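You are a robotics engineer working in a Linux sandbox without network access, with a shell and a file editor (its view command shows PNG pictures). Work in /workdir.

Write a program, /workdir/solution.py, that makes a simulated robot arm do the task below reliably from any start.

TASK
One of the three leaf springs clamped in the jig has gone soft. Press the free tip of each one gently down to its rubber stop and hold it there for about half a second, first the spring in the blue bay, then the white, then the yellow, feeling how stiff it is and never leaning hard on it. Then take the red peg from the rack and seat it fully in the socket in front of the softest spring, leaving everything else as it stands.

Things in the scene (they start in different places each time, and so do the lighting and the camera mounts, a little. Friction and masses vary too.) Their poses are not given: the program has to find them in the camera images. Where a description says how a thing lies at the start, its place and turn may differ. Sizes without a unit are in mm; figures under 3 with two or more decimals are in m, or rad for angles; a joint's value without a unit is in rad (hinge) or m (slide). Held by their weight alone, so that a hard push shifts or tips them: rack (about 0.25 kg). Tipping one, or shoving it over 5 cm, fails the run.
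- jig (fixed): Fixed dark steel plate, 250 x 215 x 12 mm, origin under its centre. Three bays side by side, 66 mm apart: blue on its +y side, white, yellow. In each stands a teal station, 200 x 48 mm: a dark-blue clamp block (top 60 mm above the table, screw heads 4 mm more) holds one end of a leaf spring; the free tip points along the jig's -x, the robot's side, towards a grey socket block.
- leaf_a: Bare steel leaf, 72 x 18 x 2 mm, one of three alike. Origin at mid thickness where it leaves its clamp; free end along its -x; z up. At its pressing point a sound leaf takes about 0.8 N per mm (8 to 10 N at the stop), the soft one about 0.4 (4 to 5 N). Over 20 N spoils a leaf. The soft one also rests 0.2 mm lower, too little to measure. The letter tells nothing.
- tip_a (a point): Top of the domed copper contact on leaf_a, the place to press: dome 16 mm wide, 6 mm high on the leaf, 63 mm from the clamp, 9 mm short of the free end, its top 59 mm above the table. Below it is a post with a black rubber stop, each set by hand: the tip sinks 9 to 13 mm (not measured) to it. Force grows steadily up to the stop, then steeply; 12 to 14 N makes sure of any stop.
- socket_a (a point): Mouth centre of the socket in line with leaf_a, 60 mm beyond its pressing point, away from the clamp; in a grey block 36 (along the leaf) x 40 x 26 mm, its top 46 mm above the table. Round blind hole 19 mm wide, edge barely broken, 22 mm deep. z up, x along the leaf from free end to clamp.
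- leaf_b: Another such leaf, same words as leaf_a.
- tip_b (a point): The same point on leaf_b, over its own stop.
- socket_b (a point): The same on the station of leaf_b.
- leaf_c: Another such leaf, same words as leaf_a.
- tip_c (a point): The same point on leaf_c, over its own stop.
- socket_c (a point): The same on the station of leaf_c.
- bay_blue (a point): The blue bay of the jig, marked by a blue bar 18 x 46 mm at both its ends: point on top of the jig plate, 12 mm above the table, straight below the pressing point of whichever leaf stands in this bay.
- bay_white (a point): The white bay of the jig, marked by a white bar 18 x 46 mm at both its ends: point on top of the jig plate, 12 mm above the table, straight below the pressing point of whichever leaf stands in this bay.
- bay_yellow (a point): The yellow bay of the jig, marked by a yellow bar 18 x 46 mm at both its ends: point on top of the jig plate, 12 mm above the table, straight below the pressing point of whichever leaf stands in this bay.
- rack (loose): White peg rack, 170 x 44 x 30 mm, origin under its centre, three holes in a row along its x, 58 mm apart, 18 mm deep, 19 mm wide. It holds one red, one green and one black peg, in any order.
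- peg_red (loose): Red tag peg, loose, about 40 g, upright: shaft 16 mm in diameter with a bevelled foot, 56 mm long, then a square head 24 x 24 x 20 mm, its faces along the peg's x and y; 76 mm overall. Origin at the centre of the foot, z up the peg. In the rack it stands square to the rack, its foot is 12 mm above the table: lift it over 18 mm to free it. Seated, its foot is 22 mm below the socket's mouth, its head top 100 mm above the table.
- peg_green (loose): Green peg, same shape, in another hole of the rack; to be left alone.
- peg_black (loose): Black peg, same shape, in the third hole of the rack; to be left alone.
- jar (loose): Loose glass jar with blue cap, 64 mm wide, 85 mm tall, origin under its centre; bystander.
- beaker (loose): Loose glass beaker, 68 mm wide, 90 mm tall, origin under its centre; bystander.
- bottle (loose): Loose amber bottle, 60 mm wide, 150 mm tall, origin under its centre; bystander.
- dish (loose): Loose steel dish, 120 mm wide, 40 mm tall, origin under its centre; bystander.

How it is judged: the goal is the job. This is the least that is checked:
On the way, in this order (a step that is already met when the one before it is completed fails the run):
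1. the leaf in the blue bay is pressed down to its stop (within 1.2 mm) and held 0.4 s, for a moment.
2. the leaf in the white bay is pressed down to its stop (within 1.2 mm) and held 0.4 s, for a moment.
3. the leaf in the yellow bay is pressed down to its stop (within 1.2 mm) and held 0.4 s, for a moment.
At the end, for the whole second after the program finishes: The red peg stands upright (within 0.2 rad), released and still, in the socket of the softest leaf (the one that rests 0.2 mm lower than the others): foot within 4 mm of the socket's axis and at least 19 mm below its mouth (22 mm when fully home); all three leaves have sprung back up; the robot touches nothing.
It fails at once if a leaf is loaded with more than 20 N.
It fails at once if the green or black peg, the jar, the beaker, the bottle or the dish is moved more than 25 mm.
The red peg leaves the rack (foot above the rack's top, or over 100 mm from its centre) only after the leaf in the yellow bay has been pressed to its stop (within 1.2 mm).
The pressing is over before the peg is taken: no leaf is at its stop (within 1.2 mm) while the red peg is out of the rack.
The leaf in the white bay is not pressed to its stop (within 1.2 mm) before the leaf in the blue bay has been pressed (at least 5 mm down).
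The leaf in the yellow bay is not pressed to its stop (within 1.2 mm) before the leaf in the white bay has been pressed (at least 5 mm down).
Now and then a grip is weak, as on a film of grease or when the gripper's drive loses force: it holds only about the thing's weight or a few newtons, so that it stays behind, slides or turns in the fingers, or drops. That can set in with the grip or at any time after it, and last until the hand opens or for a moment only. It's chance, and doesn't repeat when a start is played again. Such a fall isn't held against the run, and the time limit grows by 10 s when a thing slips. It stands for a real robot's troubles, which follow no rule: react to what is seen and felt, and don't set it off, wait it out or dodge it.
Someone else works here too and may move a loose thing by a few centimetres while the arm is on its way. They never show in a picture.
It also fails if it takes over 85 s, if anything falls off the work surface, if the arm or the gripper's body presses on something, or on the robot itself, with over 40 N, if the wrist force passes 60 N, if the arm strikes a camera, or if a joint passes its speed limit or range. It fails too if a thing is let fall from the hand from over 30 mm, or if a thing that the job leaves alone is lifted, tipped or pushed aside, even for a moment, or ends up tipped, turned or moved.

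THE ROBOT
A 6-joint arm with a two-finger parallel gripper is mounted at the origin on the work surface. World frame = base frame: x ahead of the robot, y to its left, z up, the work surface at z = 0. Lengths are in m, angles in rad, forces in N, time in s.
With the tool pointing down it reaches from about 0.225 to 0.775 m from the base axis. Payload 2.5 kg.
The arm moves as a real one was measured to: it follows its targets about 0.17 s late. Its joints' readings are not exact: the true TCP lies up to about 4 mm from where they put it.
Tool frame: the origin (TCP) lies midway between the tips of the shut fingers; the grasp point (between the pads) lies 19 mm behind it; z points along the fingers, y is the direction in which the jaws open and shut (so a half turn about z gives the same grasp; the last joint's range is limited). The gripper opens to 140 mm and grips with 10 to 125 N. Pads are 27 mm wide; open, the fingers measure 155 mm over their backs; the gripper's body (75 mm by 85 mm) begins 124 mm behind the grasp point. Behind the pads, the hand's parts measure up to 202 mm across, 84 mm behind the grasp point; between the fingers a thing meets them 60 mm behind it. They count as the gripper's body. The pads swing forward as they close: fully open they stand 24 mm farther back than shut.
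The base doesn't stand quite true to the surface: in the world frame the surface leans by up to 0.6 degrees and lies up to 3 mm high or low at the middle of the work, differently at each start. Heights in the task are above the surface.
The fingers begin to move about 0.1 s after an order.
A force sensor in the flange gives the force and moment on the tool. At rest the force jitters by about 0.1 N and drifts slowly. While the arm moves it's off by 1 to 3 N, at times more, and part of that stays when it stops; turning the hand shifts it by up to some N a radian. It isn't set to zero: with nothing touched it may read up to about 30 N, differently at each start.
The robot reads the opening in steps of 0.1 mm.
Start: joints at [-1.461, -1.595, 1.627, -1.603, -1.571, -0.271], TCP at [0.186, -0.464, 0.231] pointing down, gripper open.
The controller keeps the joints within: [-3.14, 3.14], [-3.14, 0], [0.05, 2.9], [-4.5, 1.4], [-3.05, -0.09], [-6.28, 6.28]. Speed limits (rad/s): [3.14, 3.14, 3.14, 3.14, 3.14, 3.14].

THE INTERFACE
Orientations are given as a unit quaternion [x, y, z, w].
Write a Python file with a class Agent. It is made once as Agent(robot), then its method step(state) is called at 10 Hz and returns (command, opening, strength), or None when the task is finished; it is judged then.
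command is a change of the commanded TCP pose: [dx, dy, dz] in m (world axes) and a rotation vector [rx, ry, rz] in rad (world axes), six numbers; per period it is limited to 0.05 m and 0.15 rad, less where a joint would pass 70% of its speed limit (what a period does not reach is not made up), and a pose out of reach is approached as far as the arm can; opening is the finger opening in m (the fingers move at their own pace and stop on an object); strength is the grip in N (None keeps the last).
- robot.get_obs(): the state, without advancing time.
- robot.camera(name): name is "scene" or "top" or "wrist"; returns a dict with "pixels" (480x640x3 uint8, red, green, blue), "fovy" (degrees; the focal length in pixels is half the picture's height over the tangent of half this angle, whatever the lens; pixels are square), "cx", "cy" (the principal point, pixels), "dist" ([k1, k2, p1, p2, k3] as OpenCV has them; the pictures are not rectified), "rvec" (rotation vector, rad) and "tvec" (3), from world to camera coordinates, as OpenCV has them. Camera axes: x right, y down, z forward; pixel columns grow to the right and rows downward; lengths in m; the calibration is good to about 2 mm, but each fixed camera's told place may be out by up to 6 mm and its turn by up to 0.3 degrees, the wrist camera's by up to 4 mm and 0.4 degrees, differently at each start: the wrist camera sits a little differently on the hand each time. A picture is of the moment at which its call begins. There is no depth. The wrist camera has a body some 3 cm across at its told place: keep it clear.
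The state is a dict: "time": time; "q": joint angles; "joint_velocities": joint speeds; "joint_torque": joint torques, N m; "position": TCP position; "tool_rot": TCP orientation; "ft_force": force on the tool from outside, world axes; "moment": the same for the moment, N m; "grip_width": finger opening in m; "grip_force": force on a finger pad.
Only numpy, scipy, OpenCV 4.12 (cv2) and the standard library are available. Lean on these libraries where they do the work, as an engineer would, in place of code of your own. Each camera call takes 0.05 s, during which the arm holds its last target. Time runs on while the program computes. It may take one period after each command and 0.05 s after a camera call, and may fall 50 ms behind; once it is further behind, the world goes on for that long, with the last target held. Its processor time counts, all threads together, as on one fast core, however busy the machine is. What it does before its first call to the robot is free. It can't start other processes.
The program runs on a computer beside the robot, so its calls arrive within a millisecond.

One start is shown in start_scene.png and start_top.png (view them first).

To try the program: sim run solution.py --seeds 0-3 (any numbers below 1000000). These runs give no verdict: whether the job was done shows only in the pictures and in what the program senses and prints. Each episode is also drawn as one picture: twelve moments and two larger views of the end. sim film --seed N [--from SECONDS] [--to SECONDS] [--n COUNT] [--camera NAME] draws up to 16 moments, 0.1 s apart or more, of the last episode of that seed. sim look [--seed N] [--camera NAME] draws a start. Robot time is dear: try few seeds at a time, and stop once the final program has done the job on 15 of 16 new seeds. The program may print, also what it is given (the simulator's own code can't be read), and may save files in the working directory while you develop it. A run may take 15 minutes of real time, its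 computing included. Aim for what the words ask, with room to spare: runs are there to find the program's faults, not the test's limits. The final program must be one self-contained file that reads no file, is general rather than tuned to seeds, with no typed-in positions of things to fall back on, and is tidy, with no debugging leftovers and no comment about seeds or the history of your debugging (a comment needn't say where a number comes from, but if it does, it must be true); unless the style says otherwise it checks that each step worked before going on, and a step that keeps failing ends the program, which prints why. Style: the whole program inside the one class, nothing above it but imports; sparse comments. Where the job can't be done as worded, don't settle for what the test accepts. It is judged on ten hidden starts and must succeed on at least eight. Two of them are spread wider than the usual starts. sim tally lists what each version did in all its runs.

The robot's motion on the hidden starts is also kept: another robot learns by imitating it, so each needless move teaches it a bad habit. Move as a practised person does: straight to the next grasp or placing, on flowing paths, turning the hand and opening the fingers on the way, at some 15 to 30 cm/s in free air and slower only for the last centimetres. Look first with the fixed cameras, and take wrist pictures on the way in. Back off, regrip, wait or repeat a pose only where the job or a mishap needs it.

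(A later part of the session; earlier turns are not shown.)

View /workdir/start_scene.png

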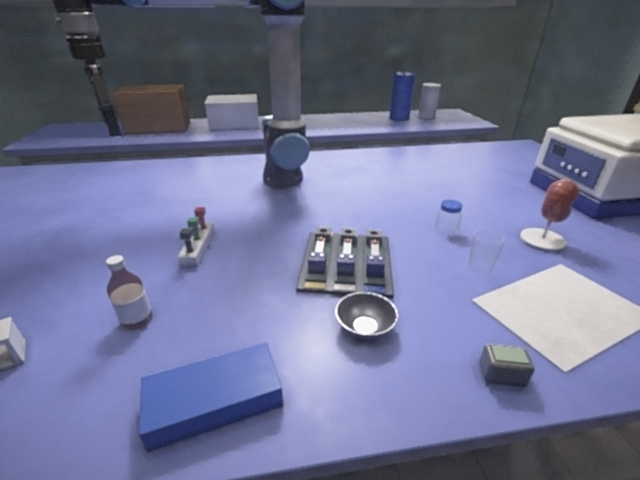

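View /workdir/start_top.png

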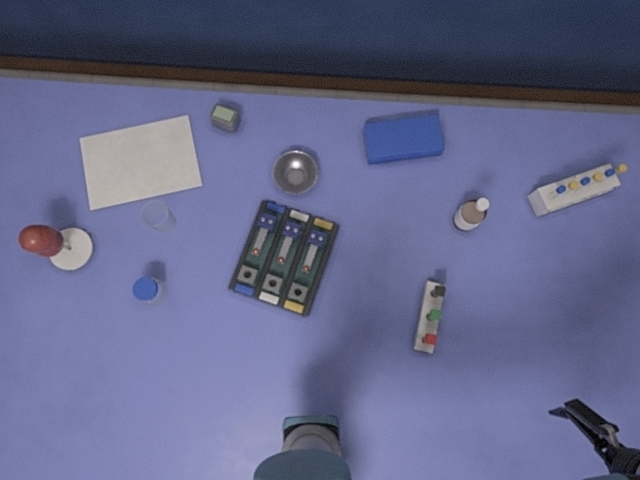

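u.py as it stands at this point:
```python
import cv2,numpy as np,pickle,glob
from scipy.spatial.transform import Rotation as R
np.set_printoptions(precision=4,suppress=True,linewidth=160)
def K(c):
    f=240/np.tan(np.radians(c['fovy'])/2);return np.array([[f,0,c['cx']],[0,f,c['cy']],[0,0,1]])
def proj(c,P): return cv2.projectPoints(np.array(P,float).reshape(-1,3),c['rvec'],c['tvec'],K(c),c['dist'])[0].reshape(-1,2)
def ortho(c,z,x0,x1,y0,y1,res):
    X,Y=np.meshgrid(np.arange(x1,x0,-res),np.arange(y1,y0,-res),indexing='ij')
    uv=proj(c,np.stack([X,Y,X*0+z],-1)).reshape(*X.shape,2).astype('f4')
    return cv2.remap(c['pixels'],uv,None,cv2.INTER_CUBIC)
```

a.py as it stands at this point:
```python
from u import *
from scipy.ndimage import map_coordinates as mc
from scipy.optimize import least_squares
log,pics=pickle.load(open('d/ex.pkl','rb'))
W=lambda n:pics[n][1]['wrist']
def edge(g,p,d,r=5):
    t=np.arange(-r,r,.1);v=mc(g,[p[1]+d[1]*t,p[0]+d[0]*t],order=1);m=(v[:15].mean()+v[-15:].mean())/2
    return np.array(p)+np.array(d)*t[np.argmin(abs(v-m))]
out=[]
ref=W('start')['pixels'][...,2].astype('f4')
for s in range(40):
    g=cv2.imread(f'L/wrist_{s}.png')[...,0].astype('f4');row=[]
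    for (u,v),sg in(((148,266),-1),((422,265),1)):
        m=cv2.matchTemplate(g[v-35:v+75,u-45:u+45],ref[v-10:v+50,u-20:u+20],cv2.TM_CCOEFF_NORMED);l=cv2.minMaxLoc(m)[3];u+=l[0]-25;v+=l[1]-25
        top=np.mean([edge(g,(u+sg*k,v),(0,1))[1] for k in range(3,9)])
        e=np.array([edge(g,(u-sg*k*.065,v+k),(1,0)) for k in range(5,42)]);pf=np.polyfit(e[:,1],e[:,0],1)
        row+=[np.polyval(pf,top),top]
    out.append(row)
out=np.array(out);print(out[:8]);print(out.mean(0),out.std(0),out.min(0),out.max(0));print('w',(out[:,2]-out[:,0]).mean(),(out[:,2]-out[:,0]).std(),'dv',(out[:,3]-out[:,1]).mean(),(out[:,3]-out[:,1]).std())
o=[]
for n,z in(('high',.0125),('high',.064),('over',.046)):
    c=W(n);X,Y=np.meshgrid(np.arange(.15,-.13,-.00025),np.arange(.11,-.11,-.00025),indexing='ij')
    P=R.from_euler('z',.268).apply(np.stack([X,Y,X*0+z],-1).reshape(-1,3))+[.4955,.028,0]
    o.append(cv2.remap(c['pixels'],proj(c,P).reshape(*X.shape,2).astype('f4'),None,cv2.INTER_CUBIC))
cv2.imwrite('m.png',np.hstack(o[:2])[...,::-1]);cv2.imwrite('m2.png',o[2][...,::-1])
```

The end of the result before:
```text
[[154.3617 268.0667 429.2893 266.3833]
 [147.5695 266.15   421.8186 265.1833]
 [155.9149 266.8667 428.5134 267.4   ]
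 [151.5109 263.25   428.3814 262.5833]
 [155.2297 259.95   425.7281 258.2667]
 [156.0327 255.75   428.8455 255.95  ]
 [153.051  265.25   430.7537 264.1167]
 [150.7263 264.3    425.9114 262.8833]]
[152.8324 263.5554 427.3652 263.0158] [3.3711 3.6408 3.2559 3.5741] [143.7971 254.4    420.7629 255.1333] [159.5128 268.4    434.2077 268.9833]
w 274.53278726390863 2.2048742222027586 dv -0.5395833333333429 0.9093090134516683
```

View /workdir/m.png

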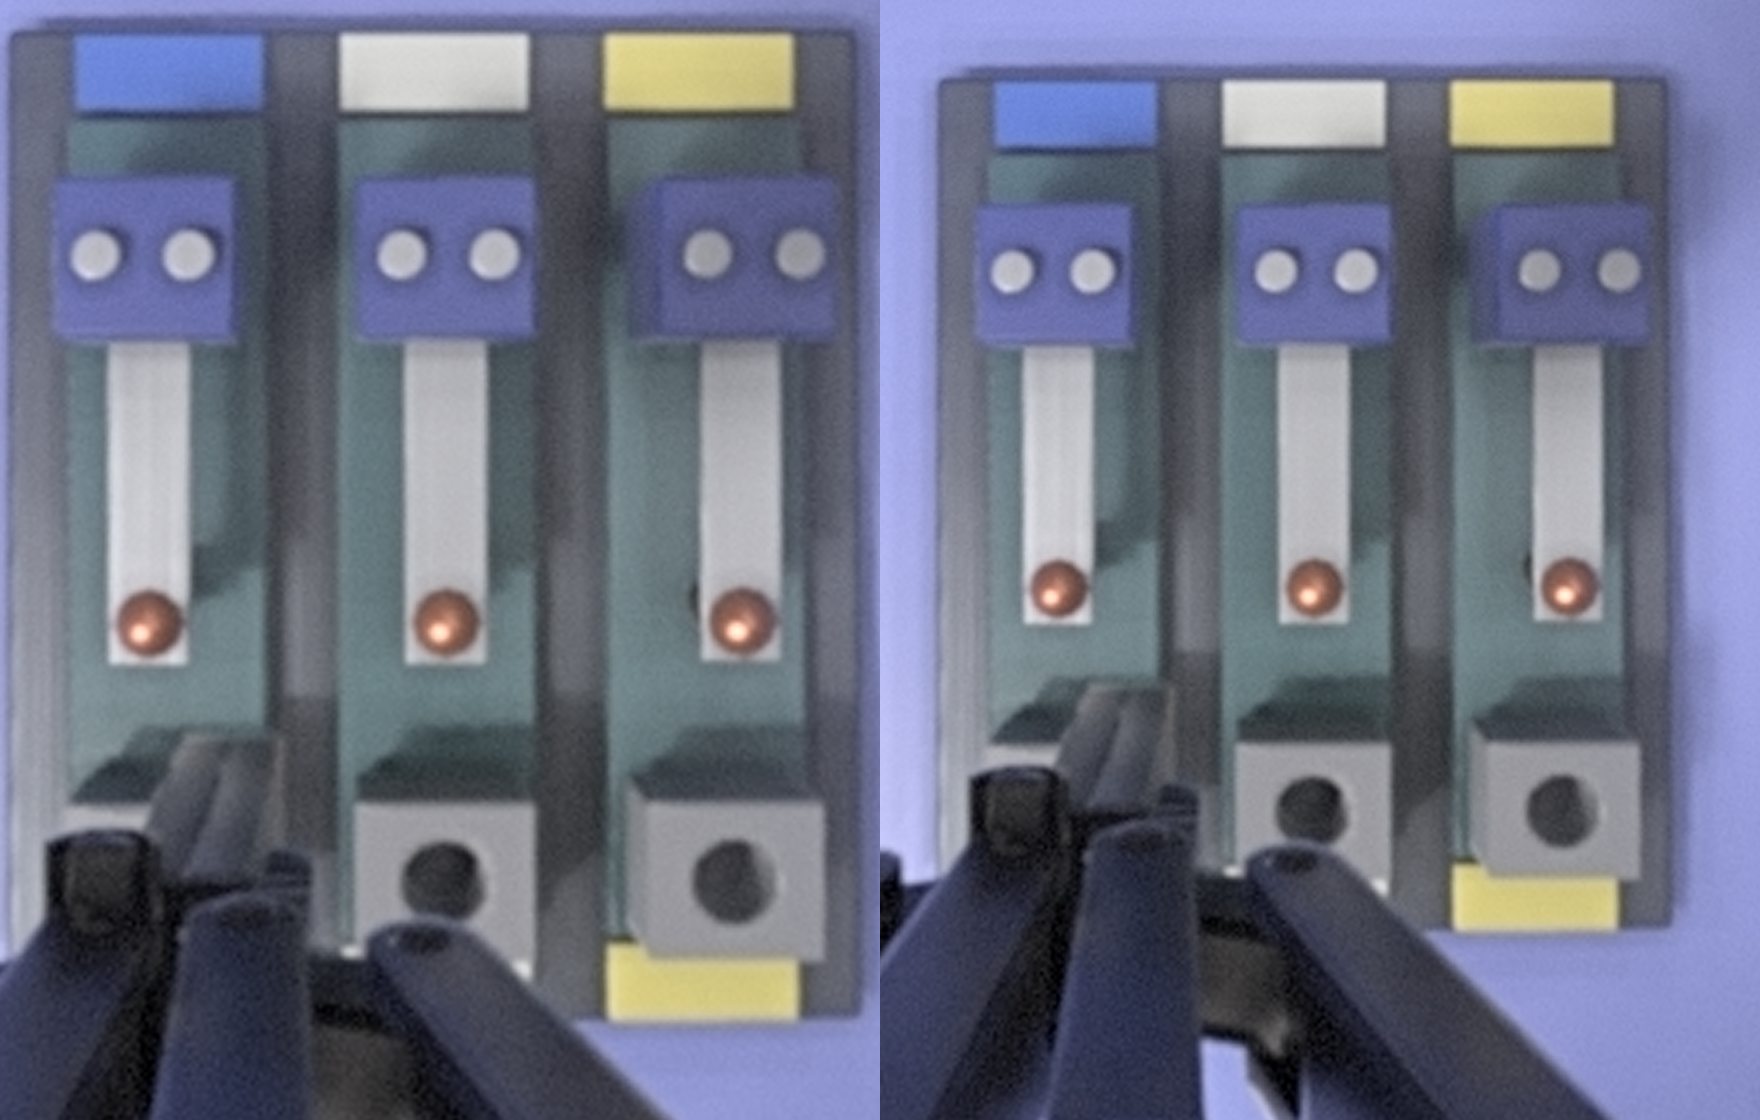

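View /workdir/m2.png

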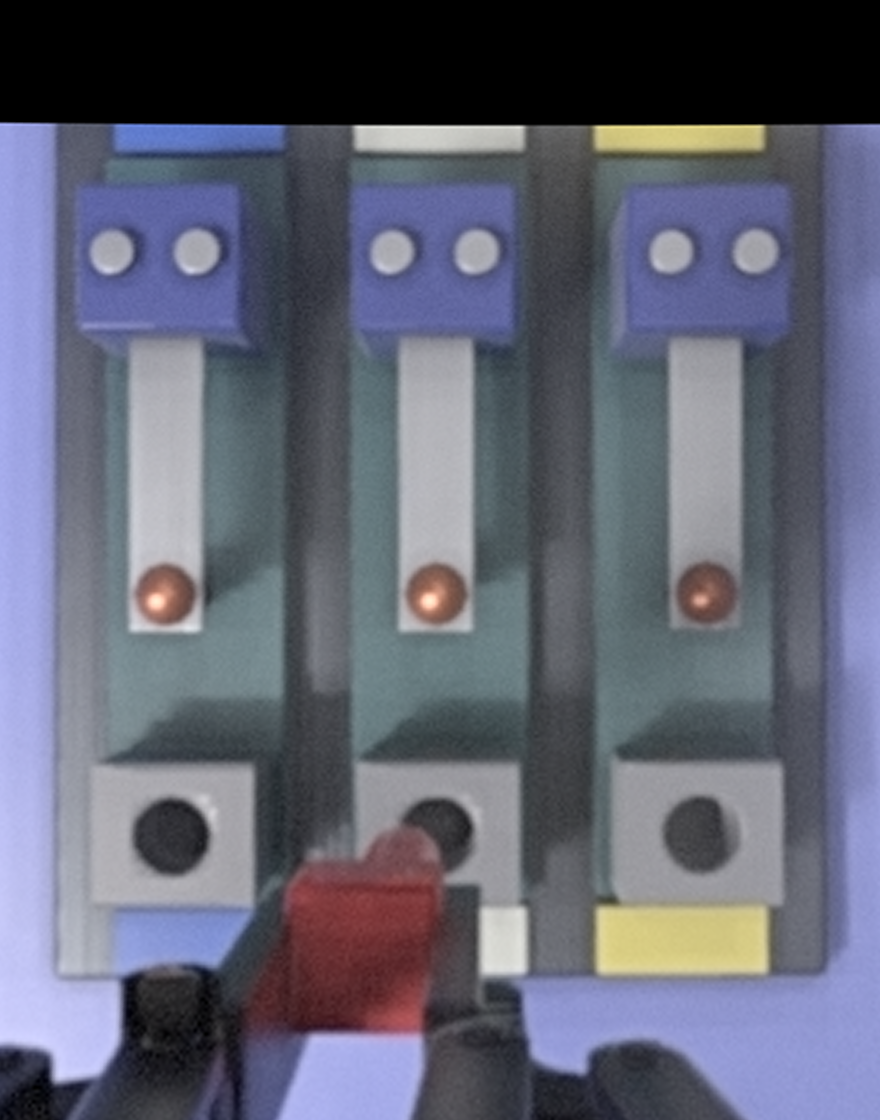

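```bash
cd /workdir; cat > solution.py <<'E'
import itertools

import cv2
import numpy as np
from scipy.interpolate import BSpline
from scipy.ndimage import gaussian_filter1d
from scipy.optimize import least_squares
from scipy.spatial.transform import Rotation


class Agent:
    """Feels three leaf springs, then seats the red peg in front of the softest.

    Poses are 4x4 matrices. The jig's frame lies on the table under the white
    bay's dome. The job is a generator that yields one tool pose per period.
    """

    DT = 0.1
    SPEED, ACCEL, TURN_RATE = 0.28, 0.7, 1.1
    UP = np.array([0.0, 0.0, 1.0])
    BAYS = {"blue": 0.066, "white": 0.0, "yellow": -0.066}
    DOME_Z, SOCKET_X, SOCKET_Z, SOCKET_DEPTH = 0.059, -0.060, 0.046, 0.022
    BAR_X = (-0.095, 0.131)
    PEG_LENGTH, RACK_FLOOR = 0.076, 0.012
    PRESS_FORCE, STOP_STIFFNESS = 12.5, 6500.0
    PEG_OPENING, GRIP = 0.055, 40.0

    def __init__(self, robot):
        cv2.setNumThreads(1)
        self.robot = robot
        self.state = self.target = self.jig = self.peg = self.held = None
        self.opening = 0.14
        self.wrist_fix = np.eye(4)
        self.peg_views = []
        self.jig_edges = self.jig_outline()
        self.job = self.run()

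    def step(self, state):
        self.state = state
        if self.target is None:
            self.target = self.tool()
        try:
            goal = next(self.job)
        except StopIteration:
            return None
        except RuntimeError as reason:
            print(f"Giving up: {reason}")
            return None
        move = self.limit(goal[:3, 3] - self.target[:3, 3], 0.04)
        turn = self.limit(self.turn_between(self.target, goal), 0.13)
        self.target = self.moved(self.target, move, turn)
        return np.r_[move, turn], self.opening, self.GRIP

    # ---- the job ----

    def run(self):
        top = self.look("top")
        self.find_jig(top)
        self.find_rack(top)
        self.calibrate_wrist()
        self.opening = 0.0
        stiffness = {}
        for bay in self.BAYS:
            yield from self.reach_leaf(bay, first=not stiffness)
            stiffness[bay] = yield from self.press(bay)
            print(f"{bay} leaf: {stiffness[bay] / 1000:.2f} N/mm")
        soft = min(stiffness, key=stiffness.get)
        yield from self.pick_upright()
        yield from self.carry(soft)
        yield from self.insert(soft)
        yield from self.let_go()

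    def reach_leaf(self, bay, first):
        def hover():
            return self.downward(self.jig @ self.pose([0, self.BAYS[bay], self.DOME_Z + 0.005]))

        end = hover()[:3, 3]
        if first:
            via, looks = [end + 0.09 * self.UP], [0.12, 0.025]
        else:
            height = end[2] + 0.016
            via, looks = [[*self.target[:2, 3], height], [*end[:2], height]], []
        yield from self.sweep(via, hover, looks, self.track_jig, end_speed=0.015)

    def press(self, bay):
        """Presses a leaf to its stop, holds it there and returns its stiffness."""
        rest = self.apply(self.jig, [0, self.BAYS[bay], self.DOME_Z])[2]
        free, curve = [self.state["ft_force"][2]], []
        pending, held = 0.0, 0
        for _ in range(100):
            depth = rest - self.state["position"][2]
            if depth < -0.0015:
                free.append(self.state["ft_force"][2])
            force = self.state["ft_force"][2] - np.median(free[-3:])
            curve.append((depth, force))
            held = held + 1 if force > self.PRESS_FORCE - 1.2 else 0
            if held > 5 or depth > 0.02:
                break
            # Never order more travel than the stop could take if it came now.
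            advance = 0.8 * ((self.PRESS_FORCE - force) / self.STOP_STIFFNESS - pending)
            if force < 7.0:
                advance = max(advance, np.clip(0.0075 - depth - pending, 0.0003, 0.0014))
            pending = 0.92 * advance + 0.41 * pending
            yield self.moved(self.target, -advance * self.UP)
        depths, forces = np.array(curve).T
        bending = (depths > 0.001) & (depths < depth - 0.0012)
        slope, offset = np.polyfit(depths[bending], forces[bending], 1)
        return slope

    def pick_upright(self):
        def grasp():
            return self.downward(self.peg @ self.pose([0, 0, self.PEG_LENGTH - 0.031]))

        start, end = self.target[:3, 3], grasp()[:3, 3]
        height = end[2] + 0.085
        via = [[*start[:2], height], [*end[:2], height], end + 0.02 * self.UP]
        for goal in self.sweep(via, grasp, [0.19, 0.11, 0.045], self.track_peg):
            if self.state["position"][2] > self.jig[2, 3] + 0.08:
                self.opening = self.PEG_OPENING
            yield goal
        yield self.target
        self.track_peg()
        self.opening = 0.0
        for _ in range(10):
            yield self.target
            if self.state["grip_force"] > 5:
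                break
        self.held = np.linalg.inv(self.tool()) @ self.peg

    def over_socket(self, bay, height):
        """Tool pose that holds the peg upright, its foot this far above the mouth."""
        foot = self.jig @ self.pose([self.SOCKET_X, self.BAYS[bay], self.SOCKET_Z + height])
        return foot @ np.linalg.inv(self.held)

    def carry(self, bay):
        start, end = self.target[:3, 3], self.over_socket(bay, 0.005)[:3, 3]
        height = end[2] + 0.05
        a, b = np.r_[start[:2], height], np.r_[end[:2], height]
        via = [start + 0.01 * self.UP, a, a + self.limit((b - a) / 2, 0.07), b]
        yield from self.sweep(via, lambda: self.over_socket(bay, 0.005), [0.1, 0.015], self.track_jig, end_speed=0.015)

    def insert(self, bay):
        free = [self.state["ft_force"]]
        for _ in range(60):
            height = self.state["position"][2] - self.over_socket(bay, 0)[2, 3]
            if height > 0.004:
                free.append(self.state["ft_force"])
            force = self.state["ft_force"] - np.median(free[-3:], axis=0)
            if force[2] > 4 or height < -0.026:
                break
            yield self.moved(self.target, -0.0012 * self.UP)
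        yield self.moved(self.target, (self.state["position"][2] - self.target[2, 3]) * self.UP)
        self.look("wrist")

    def let_go(self):
        self.opening = self.PEG_OPENING
        for _ in range(3):
            yield self.target
        end = self.moved(self.target, 0.07 * self.UP)
        yield from self.sweep([end[:3, 3] - 0.03 * self.UP], lambda: end)
        self.look("wrist")

    # ---- motion ----

    def sweep(self, via, goal, looks=(), on_look=None, end_speed=0.0):
        """Follows a spline to goal(), which on_look may revise at the given distances from the end."""
        start, planned = self.target, goal()
        points = np.array([start[:3, 3], *via, planned[:3, 3]])
        knots = np.r_[0, 0, np.linspace(0, 1, len(points) - 1), 1, 1]
        path = BSpline(knots, points, 2)(np.linspace(0, 1, 200))
        legs = np.linalg.norm(np.diff(path, axis=0), axis=1) + 1e-9
        arc = np.r_[0, np.cumsum(legs)]
        margin = min(0.035, arc[-1] / 4)
        share = np.clip((arc - margin) / (arc[-1] - 2 * margin), 0, 1)
        share = share**2 * (3 - 2 * share)
        turning = np.gradient(share, arc) * np.linalg.norm(self.turn_between(start, planned))
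        bend = np.linalg.norm(np.gradient(np.gradient(path, arc, axis=0), arc, axis=0), axis=1)
        cap = np.minimum(self.TURN_RATE / (turning + 1e-9), np.sqrt(1.5 * self.ACCEL / (bend + 1e-9)))
        cap = np.r_[0, np.minimum(cap[1:-1], self.SPEED), end_speed]
        speed = np.sqrt((cap**2 + 2 * self.ACCEL * np.abs(arc[:, None] - arc)).min(axis=1))
        times = np.r_[0, np.cumsum(2 * legs / (speed[1:] + speed[:-1]))]
        looks, shift = list(looks), np.zeros(3)
        for t in np.linspace(0, times[-1], int(times[-1] / self.DT) + 2)[1:]:
            *point, turned, left = (np.interp(t, times, c) for c in (*path.T, share, arc[-1] - arc))
            if looks and left < looks[0]:
                looks = [d for d in looks if d <= left]
                on_look()
            end = goal()
            gap = end[:3, 3] - planned[:3, 3] - shift
            while left < 0.06 and np.linalg.norm(gap) > 0.008:
                nudge = self.limit(gap / 2, 0.015)
                shift, gap = shift + nudge, gap - nudge
                yield self.moved(self.target, nudge)
            shift = shift + self.limit(gap, 0.008)
            yield self.moved(start, point + shift - start[:3, 3], turned * self.turn_between(start, end))

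    # ---- finding things ----

    def find_jig(self, view):
        rgb = view["rgb"]
        yellow = np.minimum(rgb[..., 0], rgb[..., 1]) - rgb[..., 2]
        best = 0.0
        for level in (45, 30, 18):
            bars = self.blobs(view, yellow > level, 0.012, 300e-6, 1500e-6)
            for near, far in itertools.permutations(bars, 2):
                along = far - near
                if abs(np.linalg.norm(along) - np.ptp(self.BAR_X)) > 0.012 or along @ near < 0:
                    continue
                guess = self.pose(near, self.heading(along) * self.UP)
                guess = guess @ self.pose([-self.BAR_X[0], -self.BAYS["yellow"], -0.012])
                jig, score = self.fit([view], self.jig_edges, [0, 1, 0], guess, [0.01, 0.01, 0, 0, 0, 0.05], 3)
                if score > best:
                    self.jig, best = jig, score
            if best > 0.7:
                return
        if best < 0.5:
            raise RuntimeError("the jig is not to be seen")

    def track_jig(self):
        view = self.look("wrist")
        # The fingers hide a wedge of the picture below their tips.
        offset = self.project(view, self.apply(self.jig, self.jig_edges[:, 0]))
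        offset -= self.project(view, self.apply(view["tool"], [0.0135, 0, 0]))
        edges = self.jig_edges[offset[:, 1] < 0.5 * np.abs(offset[:, 0])]
        level = self.pose(self.jig[:3, 3], self.heading(self.jig[:, 0]) * self.UP)
        jig, score = self.fit([view], edges, [0, 1, 0], level, [0.01, 0.01, 0.005, 0.003, 0.003, 0.03], 22)
        if score > 0.4:
            self.jig = jig
        return score > 0.4

    def find_rack(self, view):
        top = self.RACK_FLOOR + self.PEG_LENGTH + self.jig[2, 3]
        reds, greens = (self.blobs(view, self.coloured(view, c), top - 0.004, 250e-6, 2200e-6) for c in (0, 1))
        found = []
        for red, green in itertools.product(reds, greens):
            misfit = np.abs(np.linalg.norm(green - red) - np.array([0.058, 0.116])).min()
            if misfit < 0.012 and not self.on_jig(green):
                found.append((misfit, red, green - red))
        if not found:
            return False
        _, red, along = min(found, key=lambda f: f[0])
        yaw = self.heading(along * np.sign(along @ self.jig[:3, 0]))
        self.peg = self.pose([*red[:2], top - self.PEG_LENGTH], yaw * self.UP)
        return True

    def track_peg(self):
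        view, before = self.look("wrist"), self.peg
        top = self.apply(before, [0, 0, self.PEG_LENGTH])
        reds = self.blobs(view, self.coloured(view, 0), top[2], 350e-6, 2200e-6)
        reds = [r for r in reds if np.linalg.norm(r - top) < 0.1]
        if not reds:
            return False
        guess = self.moved(before, min((r - top for r in reds), key=np.linalg.norm))
        edges = self.rectangle(0, 0, self.PEG_LENGTH, 0.012, 0.012, 0.003)
        peg, score = self.fit([view], edges, [1, -1, 0], guess, [0.01, 0.01, 0, 0, 0, 0.3], 14)
        if score < 0.6:
            return False
        if np.linalg.norm(peg[:3, 3] - before[:3, 3]) > 0.004:
            self.peg_views = []
        self.peg_views.append(view)
        self.peg, _ = self.fit(self.peg_views, edges, [0.5, -1, 0], peg, [0.01, 0.01, 0.002, 0, 0, 0.3], 3)
        return True

    def on_jig(self, point):
        x, y, _ = self.apply(np.linalg.inv(self.jig), point)
        return abs(x - np.mean(self.BAR_X)) < 0.125 and abs(y) < 0.108

    def calibrate_wrist(self):
        """Corrects the wrist camera's mount from where it sees the open fingertips."""
        view = self.look("wrist")
        x, z, edges = 0.013, -0.0255, []
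        for side in (-1, 1):
            y = side * 0.07
            edges += [self.line([x, y + side * 0.001, z], [x, y + side * 0.005, z], [1, 0, 0], 0.0005),
                      self.line([-x, y, z], [x, y, z], [0, -side, 0], 0.002),
                      self.line([-x, y, z], [-x, y, z - 0.016], [-1, 0, 0], 0.002)]
        at_camera = self.pose(np.linalg.inv(view["extrinsic"] @ view["tool"])[:3, 3])
        edges = np.concatenate(edges) - at_camera[:3, 3]
        told = view["tool"] @ at_camera
        seen, score = self.fit([view], edges, [0, 0, -1], told, [0.0023] * 3 + [0.002] * 3, 16)
        if score < 0.5:
            raise RuntimeError("the wrist camera does not show the fingertips")
        self.wrist_fix = view["extrinsic"] @ seen @ np.linalg.inv(view["extrinsic"] @ told)

    # ---- pictures ----

    def look(self, name):
        self.state = self.robot.get_obs()
        shot = self.robot.camera(name)
        focal = shot["pixels"].shape[0] / 2 / np.tan(np.radians(shot["fovy"]) / 2)
        extrinsic = self.pose(shot["tvec"], shot["rvec"])
        return {"rgb": shot["pixels"].astype(np.float32),
                "K": np.array([[focal, 0, shot["cx"]], [0, focal, shot["cy"]], [0, 0, 1]]),
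                "dist": np.asarray(shot["dist"], float),
                "extrinsic": self.wrist_fix @ extrinsic if name == "wrist" else extrinsic,
                "tool": self.tool()}

    def project(self, view, points):
        local = self.apply(view["extrinsic"], points)
        pixels, _ = cv2.projectPoints(local.reshape(-1, 3), np.zeros(3), np.zeros(3), view["K"], view["dist"])
        return pixels.reshape(*local.shape[:-1], 2)

    def unproject(self, view, pixels, height):
        camera = np.linalg.inv(view["extrinsic"])
        flat = cv2.undistortPoints(np.array(pixels, float).reshape(-1, 1, 2), view["K"], view["dist"])[:, 0]
        rays = np.c_[flat, np.ones(len(flat))] @ camera[:3, :3].T
        return camera[:3, 3] + rays * (height - camera[2, 3]) / rays[:, 2:]

    @staticmethod
    def coloured(view, channel):
        planes = list(cv2.split(cv2.blur(view["rgb"], (3, 3))))
        own = planes.pop(channel)
        return own - np.maximum(*planes) > 8 + (0.25, 0.12)[channel] * own

    def blobs(self, view, mask, height, least, most):
        """Centres, on a level plane, of the patches whose area there lies between least and most."""
        _, _, stats, centres = cv2.connectedComponentsWithStats(mask.astype(np.uint8))
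        found = []
        for count, centre in zip(stats[1:, cv2.CC_STAT_AREA], centres[1:]):
            if count > 15:
                point, right, below = self.unproject(view, centre + [[0, 0], [1, 0], [0, 1]], height)
                if least < count * np.linalg.norm(np.cross(right - point, below - point)) < most:
                    found.append(point)
        return found

    def fit(self, views, edges, colour, guess, spread, reach):
        """Fits a pose to edges at which the colour fades outwards; returns it and the share that match.

        spread is the guess's uncertainty along and about its own axes, reach the search range in pixels.
        """
        def posed(x):
            return guess @ self.pose(*np.split(x * spread, 2))

        def misfit(x):
            pose = posed(x)
            gaps = [((self.project(view, self.apply(pose, points)) - pixels) * normals).sum(axis=1)
                    for view, (points, pixels, normals) in zip(views, matches)]
            return np.concatenate([0.5 * x, *gaps])

        images = [view["rgb"] @ np.float32(colour) for view in views]
        x = np.zeros(6)
        for slide, span in ((reach, 5), (0, 3)):
            matches = [self.match(v, image, edges, posed(x), slide, span) for v, image in zip(views, images)]
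            if any(m is None for m in matches):
                return guess, 0.0
            result = least_squares(misfit, x, loss="soft_l1", f_scale=0.4, max_nfev=10, ftol=1e-3)
            x = result.x
        return posed(x), np.sum(np.abs(result.fun[6:]) < 1) / sum(len(edges) for _ in views)

    def match(self, view, image, edges, pose, slide, span):
        """Slides the projected outline onto the picture, then seeks each edge along its normal."""
        def sample(plane, at):
            return cv2.remap(plane, at.astype(np.float32), None, cv2.INTER_LINEAR, borderMode=cv2.BORDER_REPLICATE)

        if len(edges) < 8:
            return None
        pixels, ahead, outside = self.project(view, self.apply(pose, edges)).transpose(1, 0, 2)
        normals = (ahead - pixels)[:, ::-1] * [1, -1]
        normals *= (np.sign(((outside - pixels) * normals).sum(axis=1)) / np.linalg.norm(normals, axis=1))[:, None]
        if slide:
            shifts = np.array(list(itertools.product(np.arange(-slide, slide + 1, 1.5), repeat=2)))
            fall = -sum(sample(cv2.Sobel(image, -1, 1 - i, i, ksize=5, scale=1 / 128), pixels[:, None] + shifts)
                        * normals[:, i:i + 1] for i in (0, 1))
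            pixels = pixels + shifts[np.sqrt(fall.clip(0)).sum(axis=0).argmax()]
        steps = np.arange(-span, span + 0.01, 0.125)
        profiles = sample(image, pixels[:, None] + steps[:, None] * normals[:, None])
        fall = -8 * gaussian_filter1d(profiles, 6, order=1, mode="nearest")
        pixels = pixels + steps[fall.argmax(axis=1), None] * normals
        good = (fall.max(axis=1) > 4) & (pixels > 2).all(axis=1) & (pixels + 3 < image.shape[::-1]).all(axis=1)
        return (edges[good, 0], pixels[good], normals[good]) if good.sum() >= 8 else None

    # ---- outlines: rows of (point, point along the edge, point outside it) ----

    def jig_outline(self):
        parts = []
        for y in self.BAYS.values():
            parts += [self.rectangle(x, y, 0.0125, 0.009, 0.023, 0.012) for x in self.BAR_X[1:]]
            parts += [self.circle(0.081, y + side, 0.064, 0.005, 6) for side in (-0.01, 0.01)]
            parts += [self.line([-0.009, y + s * 0.009, 0.053], [0.055, y + s * 0.009, 0.053], [0, s, 0], 0.01)
                      for s in (-1, 1)]
            parts += [self.line([-0.009, y - 0.009, 0.053], [-0.009, y + 0.009, 0.053], [-1, 0, 0], 0.005),
                      self.rectangle(self.SOCKET_X, y, self.SOCKET_Z, 0.018, 0.02, 0.009),
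                      self.circle(self.SOCKET_X, y, self.SOCKET_Z, -0.0095, 10)]
        return np.concatenate(parts)

    @staticmethod
    def line(a, b, outward, spacing):
        along = np.subtract(b, a)
        length = np.linalg.norm(along)
        count = max(2, round(length / spacing))
        points = a + np.outer((np.arange(count) + 0.5) / count, along)
        return np.stack([points, points + 1e-4 * along / length, points + 1e-4 * np.array(outward)], axis=1)

    def rectangle(self, x, y, z, half_x, half_y, spacing):
        sides = []
        for s in (-1, 1):
            sides += [self.line([s * half_x, -half_y, 0], [s * half_x, half_y, 0], [s, 0, 0], spacing),
                      self.line([-half_x, s * half_y, 0], [half_x, s * half_y, 0], [0, s, 0], spacing)]
        return np.concatenate(sides) + [x, y, z]

    def circle(self, x, y, z, radius, count):
        """A negative radius makes a hole."""
        angles = np.linspace(0, 2 * np.pi, count, endpoint=False)
        radial = np.c_[np.cos(angles), np.sin(angles), np.zeros(count)]
        points = [x, y, z] + radius * radial
        return np.stack([points, points + 1e-4 * np.cross(self.UP, radial), points + 1e-4 * radial], axis=1)

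    # ---- poses ----

    def tool(self):
        return self.pose(self.state["position"], Rotation.from_quat(self.state["tool_rot"]).as_rotvec())

    def downward(self, frame):
        return self.pose(frame[:3, 3], self.heading(frame[:, 0]) * self.UP) @ self.pose(turn=[np.pi, 0, 0])

    def moved(self, pose, move, turn=(0, 0, 0)):
        result = self.pose(turn=turn) @ pose
        result[:3, 3] = pose[:3, 3] + move
        return result

    @staticmethod
    def pose(place=(0, 0, 0), turn=(0, 0, 0)):
        result = np.eye(4)
        result[:3, :3], result[:3, 3] = cv2.Rodrigues(np.array(turn, float))[0], place
        return result

    @staticmethod
    def apply(pose, points):
        return np.asarray(points) @ pose[:3, :3].T + pose[:3, 3]

    @staticmethod
    def turn_between(a, b):
        return Rotation.from_matrix(b[:3, :3] @ a[:3, :3].T).as_rotvec()

    @staticmethod
    def heading(vector):
        return np.arctan2(vector[1], vector[0])

    @staticmethod
    def limit(vector, length):
        return vector * min(1.0, length / (np.linalg.norm(vector) + 1e-12))
E
cat > off.py <<'E'
from u import *
import time
from solution import Agent
class Rb:
    def set(s,st,c): s.st,s.c=st,c
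    def get_obs(s): return s.st
    def camera(s,n): return s.c[n]
def P(T): return np.r_[T[:3,3]*1000,np.degrees(R.from_matrix(T[:3,:3]).as_euler('xyz'))].round(2)
class A(Agent):
    verbose=True
    def fit(s,*a):
        t=time.process_time();r=super().fit(*a);s.last=(a,r)
        if s.verbose: print('   fit',P(r[0]),'score %.2f'%r[1],'%.0f ms'%((time.process_time()-t)*1e3))
        return r
def draw(a,view,edges,pose,k=3,box=None):
    im=cv2.resize(view['rgb'].astype('u1')[...,::-1],None,fx=k,fy=k,interpolation=cv2.INTER_CUBIC)
    uv=(a.project(view,a.apply(pose,edges[:,0]))+.5)*k-.5
    for p in uv: cv2.circle(im,tuple(int(round(v)) for v in p),1,(0,255,0),-1)
    if box: im=cv2.getRectSubPix(im,(box,box),tuple(map(float,uv.mean(0).round())))
    return im
E
cat > a.py <<'E'
from off import *
log,pics=pickle.load(open('d/ex.pkl','rb'))
rb=Rb();a=A(rb);rb.set(*pics['start'])
t=a.look('top');a.find_jig(t);print(a.find_rack(t),P(a.peg));a.calibrate_wrist();print(P(a.wrist_fix))
for n in('high','mid','low','pressed','over','over2','in'):
    rb.set(*pics[n]);print(n);a.track_jig()
    if n=='high': cv2.imwrite('m.png',draw(a,a.last[0][0][0],a.last[0][1],a.jig,4,1200))
for n in('rack','rack2','rack3'):
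    rb.set(*pics[n]);print(n);a.track_peg()
a.verbose=False
st,c=pics['start']
for s in range(24):
    c['top']['pixels']=cv2.imread(f'L/top_{s}.png')[...,::-1];c['wrist']['pixels']=cv2.imread(f'L/wrist_{s}.png')[...,::-1];rb.set(st,c);a.wrist_fix=np.eye(4)
    t=a.look('top')
    try: a.find_jig(t)
    except Exception as e: print(e)
    sc=a.last[1][1];r=a.find_rack(t);a.calibrate_wrist();print(s,P(a.jig)[[0,1,5]],round(sc,2),r,P(a.peg)[[0,1,5]],P(a.wrist_fix),round(a.last[1][1],2))
E
python3 a.py
```

View /workdir/m.png

```text
   fit [496.27  31.57   0.     0.     0.    15.49] score 0.93 14 ms
True [ 510.51 -216.41   12.      0.      0.    -18.23]
   fit [ 198.58 -527.79  455.11 -179.96    0.04  -68.  ] score 1.00 13 ms
[-3.72  1.66 -0.18 -0.04 -0.   -0.18]
high
   fit [498.98  26.17  -0.1    0.11   0.07  15.37] score 0.99 20 ms
mid
   fit [498.86  25.75  -0.53   0.08   0.13  15.33] score 0.96 14 ms
low
   fit [499.03  25.67  -0.53   0.11   0.06  15.3 ] score 0.96 14 ms
pressed
   fit [499.14  25.69  -0.71   0.25   0.    15.29] score 0.92 13 ms
over
   fit [499.4   26.06  -0.06   0.19   0.07  15.26] score 0.77 21 ms
over2
   fit [499.56  25.74  -0.34   0.07   0.13  15.26] score 0.71 18 ms
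in
   fit [499.29  25.78  -0.6    0.19   0.23  15.33] score 0.71 17 ms
rack
   fit [ 517.22 -224.29   12.      0.      0.    -19.33] score 1.00 8 ms
   fit [ 516.7  -223.99    7.06    0.      0.    -19.45] score 1.00 8 ms
rack2
   fit [ 516.26 -224.01    7.06    0.      0.    -19.07] score 1.00 9 ms
   fit [ 516.5  -224.09    6.96    0.      0.    -18.97] score 1.00 11 ms
rack3
   fit [ 516.02 -224.11    6.96    0.      0.    -18.81] score 1.00 9 ms
   fit [ 516.67 -224.42    8.2     0.      0.    -18.73] score 1.00 16 ms
0 [569.96 167.79 -17.57] 0.72 True [ 359.72 -241.48   -6.48] [-0.16  2.33 -0.56 -0.04  0.01 -0.31] 1.0
1 [496.24  31.55  15.5 ] 0.93 True [ 510.39 -216.3   -18.16] [-3.72  1.66 -0.18 -0.04 -0.   -0.18] 1.0
2 [502.38  56.12 -10.65] 0.92 True [ 568.24 -327.29  -22.75] [ 0.14  2.49  1.06 -0.05 -0.01  0.1 ] 0.98
3 [557.16 135.23  -0.4 ] 0.88 True [ 585.2  -347.28  -37.17] [-0.65  0.19 -2.08 -0.03 -0.04 -0.11] 0.95
4 [533.02  82.98 -21.85] 0.94 True [ 520.39 -266.42   16.6 ] [-1.12 -1.45  2.81 -0.02  0.02 -0.3 ] 1.0
5 [580.33 180.8   -3.92] 0.88 True [ 538.2  -281.6    10.05] [ 0.12 -3.14  1.05 -0.01  0.01  0.1 ] 1.0
6 [538.13 160.95  -7.69] 0.82 False [ 538.2  -281.6    10.05] [ 0.03  0.97 -2.68 -0.04  0.01 -0.21] 1.0
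7 [578.91  43.77 -17.5 ] 0.91 True [ 551.78 -249.02    3.63] [-1.74  0.48 -1.02 -0.05 -0.01 -0.24] 0.98
8 [479.73 136.17  13.1 ] 0.81 True [ 382.77 -265.56  -15.  ] [-2.03  1.22 -0.77 -0.03 -0.    0.1 ] 1.0
9 [550.23  77.75   9.7 ] 0.91 True [ 503.94 -208.94  -22.63] [ 0.82 -0.05 -0.63 -0.02  0.01 -0.04] 1.0
10 [557.66 134.83 -15.7 ] 0.87 False [ 503.94 -208.94  -22.63] [-3.66  1.63  2.3  -0.03 -0.01 -0.21] 1.0
11 [494.93 179.68 -21.58] 0.95 True [ 408.46 -290.96  -39.42] [ 0.57  2.66  2.1  -0.03  0.02  0.03] 1.0
12 [555.01 187.82  -9.01] 0.85 True [ 606.28 -131.9    -1.45] [-1.41 -0.36 -2.56 -0.03 -0.02  0.01] 1.0
13 [535.74 113.14  -9.63] 0.93 False [ 606.28 -131.9    -1.45] [ 1.59  0.24 -1.91 -0.04 -0.    0.03] 0.97
14 [526.76 162.16   9.25] 0.77 True [ 424.81 -320.41   19.43] [ 0.02  1.55 -0.56 -0.05 -0.01 -0.16] 1.0
15 [530.98  65.56 -19.83] 0.96 False [ 424.81 -320.41   19.43] [-4.42  0.41 -2.6  -0.04 -0.04 -0.01] 1.0
16 [539.84 168.54 -12.73] 0.87 True [ 343.63 -162.89  -22.02] [-1.33  2.71 -1.17 -0.04  0.    0.07] 1.0
17 [630.49  -7.55  -7.65] 0.7 True [ 445.41 -358.69  -34.39] [-1.16 -1.63 -2.69 -0.02 -0.03  0.14] 1.0
18 [517.87  45.42 -17.91] 0.91 True [ 543.44 -144.88    3.29] [-0.34  2.79 -2.02 -0.04  0.    0.06] 1.0
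19 [542.55 270.05 -15.75] 0.88 False [ 543.44 -144.88    3.29] [-2.79  0.78  0.2  -0.03 -0.03  0.17] 1.0
20 [550.99  32.59   7.3 ] 0.84 False [ 543.44 -144.88    3.29] [-1.06  0.57 -1.75 -0.03  0.01 -0.24] 0.98
21 [540.81 177.57  -6.73] 0.9 True [ 491.76 -116.31   -6.78] [-0.23 -1.05 -1.34 -0.03 -0.01 -0.04] 0.98
22 [635.01 -60.19  -0.17] 0.78 True [ 635.2  -253.95   -6.58] [-0.22  0.72  1.4  -0.03  0.02 -0.23] 1.0
23 [579.66 109.95 -16.67] 0.96 True [ 495.04 -218.45  -26.01] [-0.07  1.73 -3.21 -0.06 -0.01  0.  ] 0.95
```

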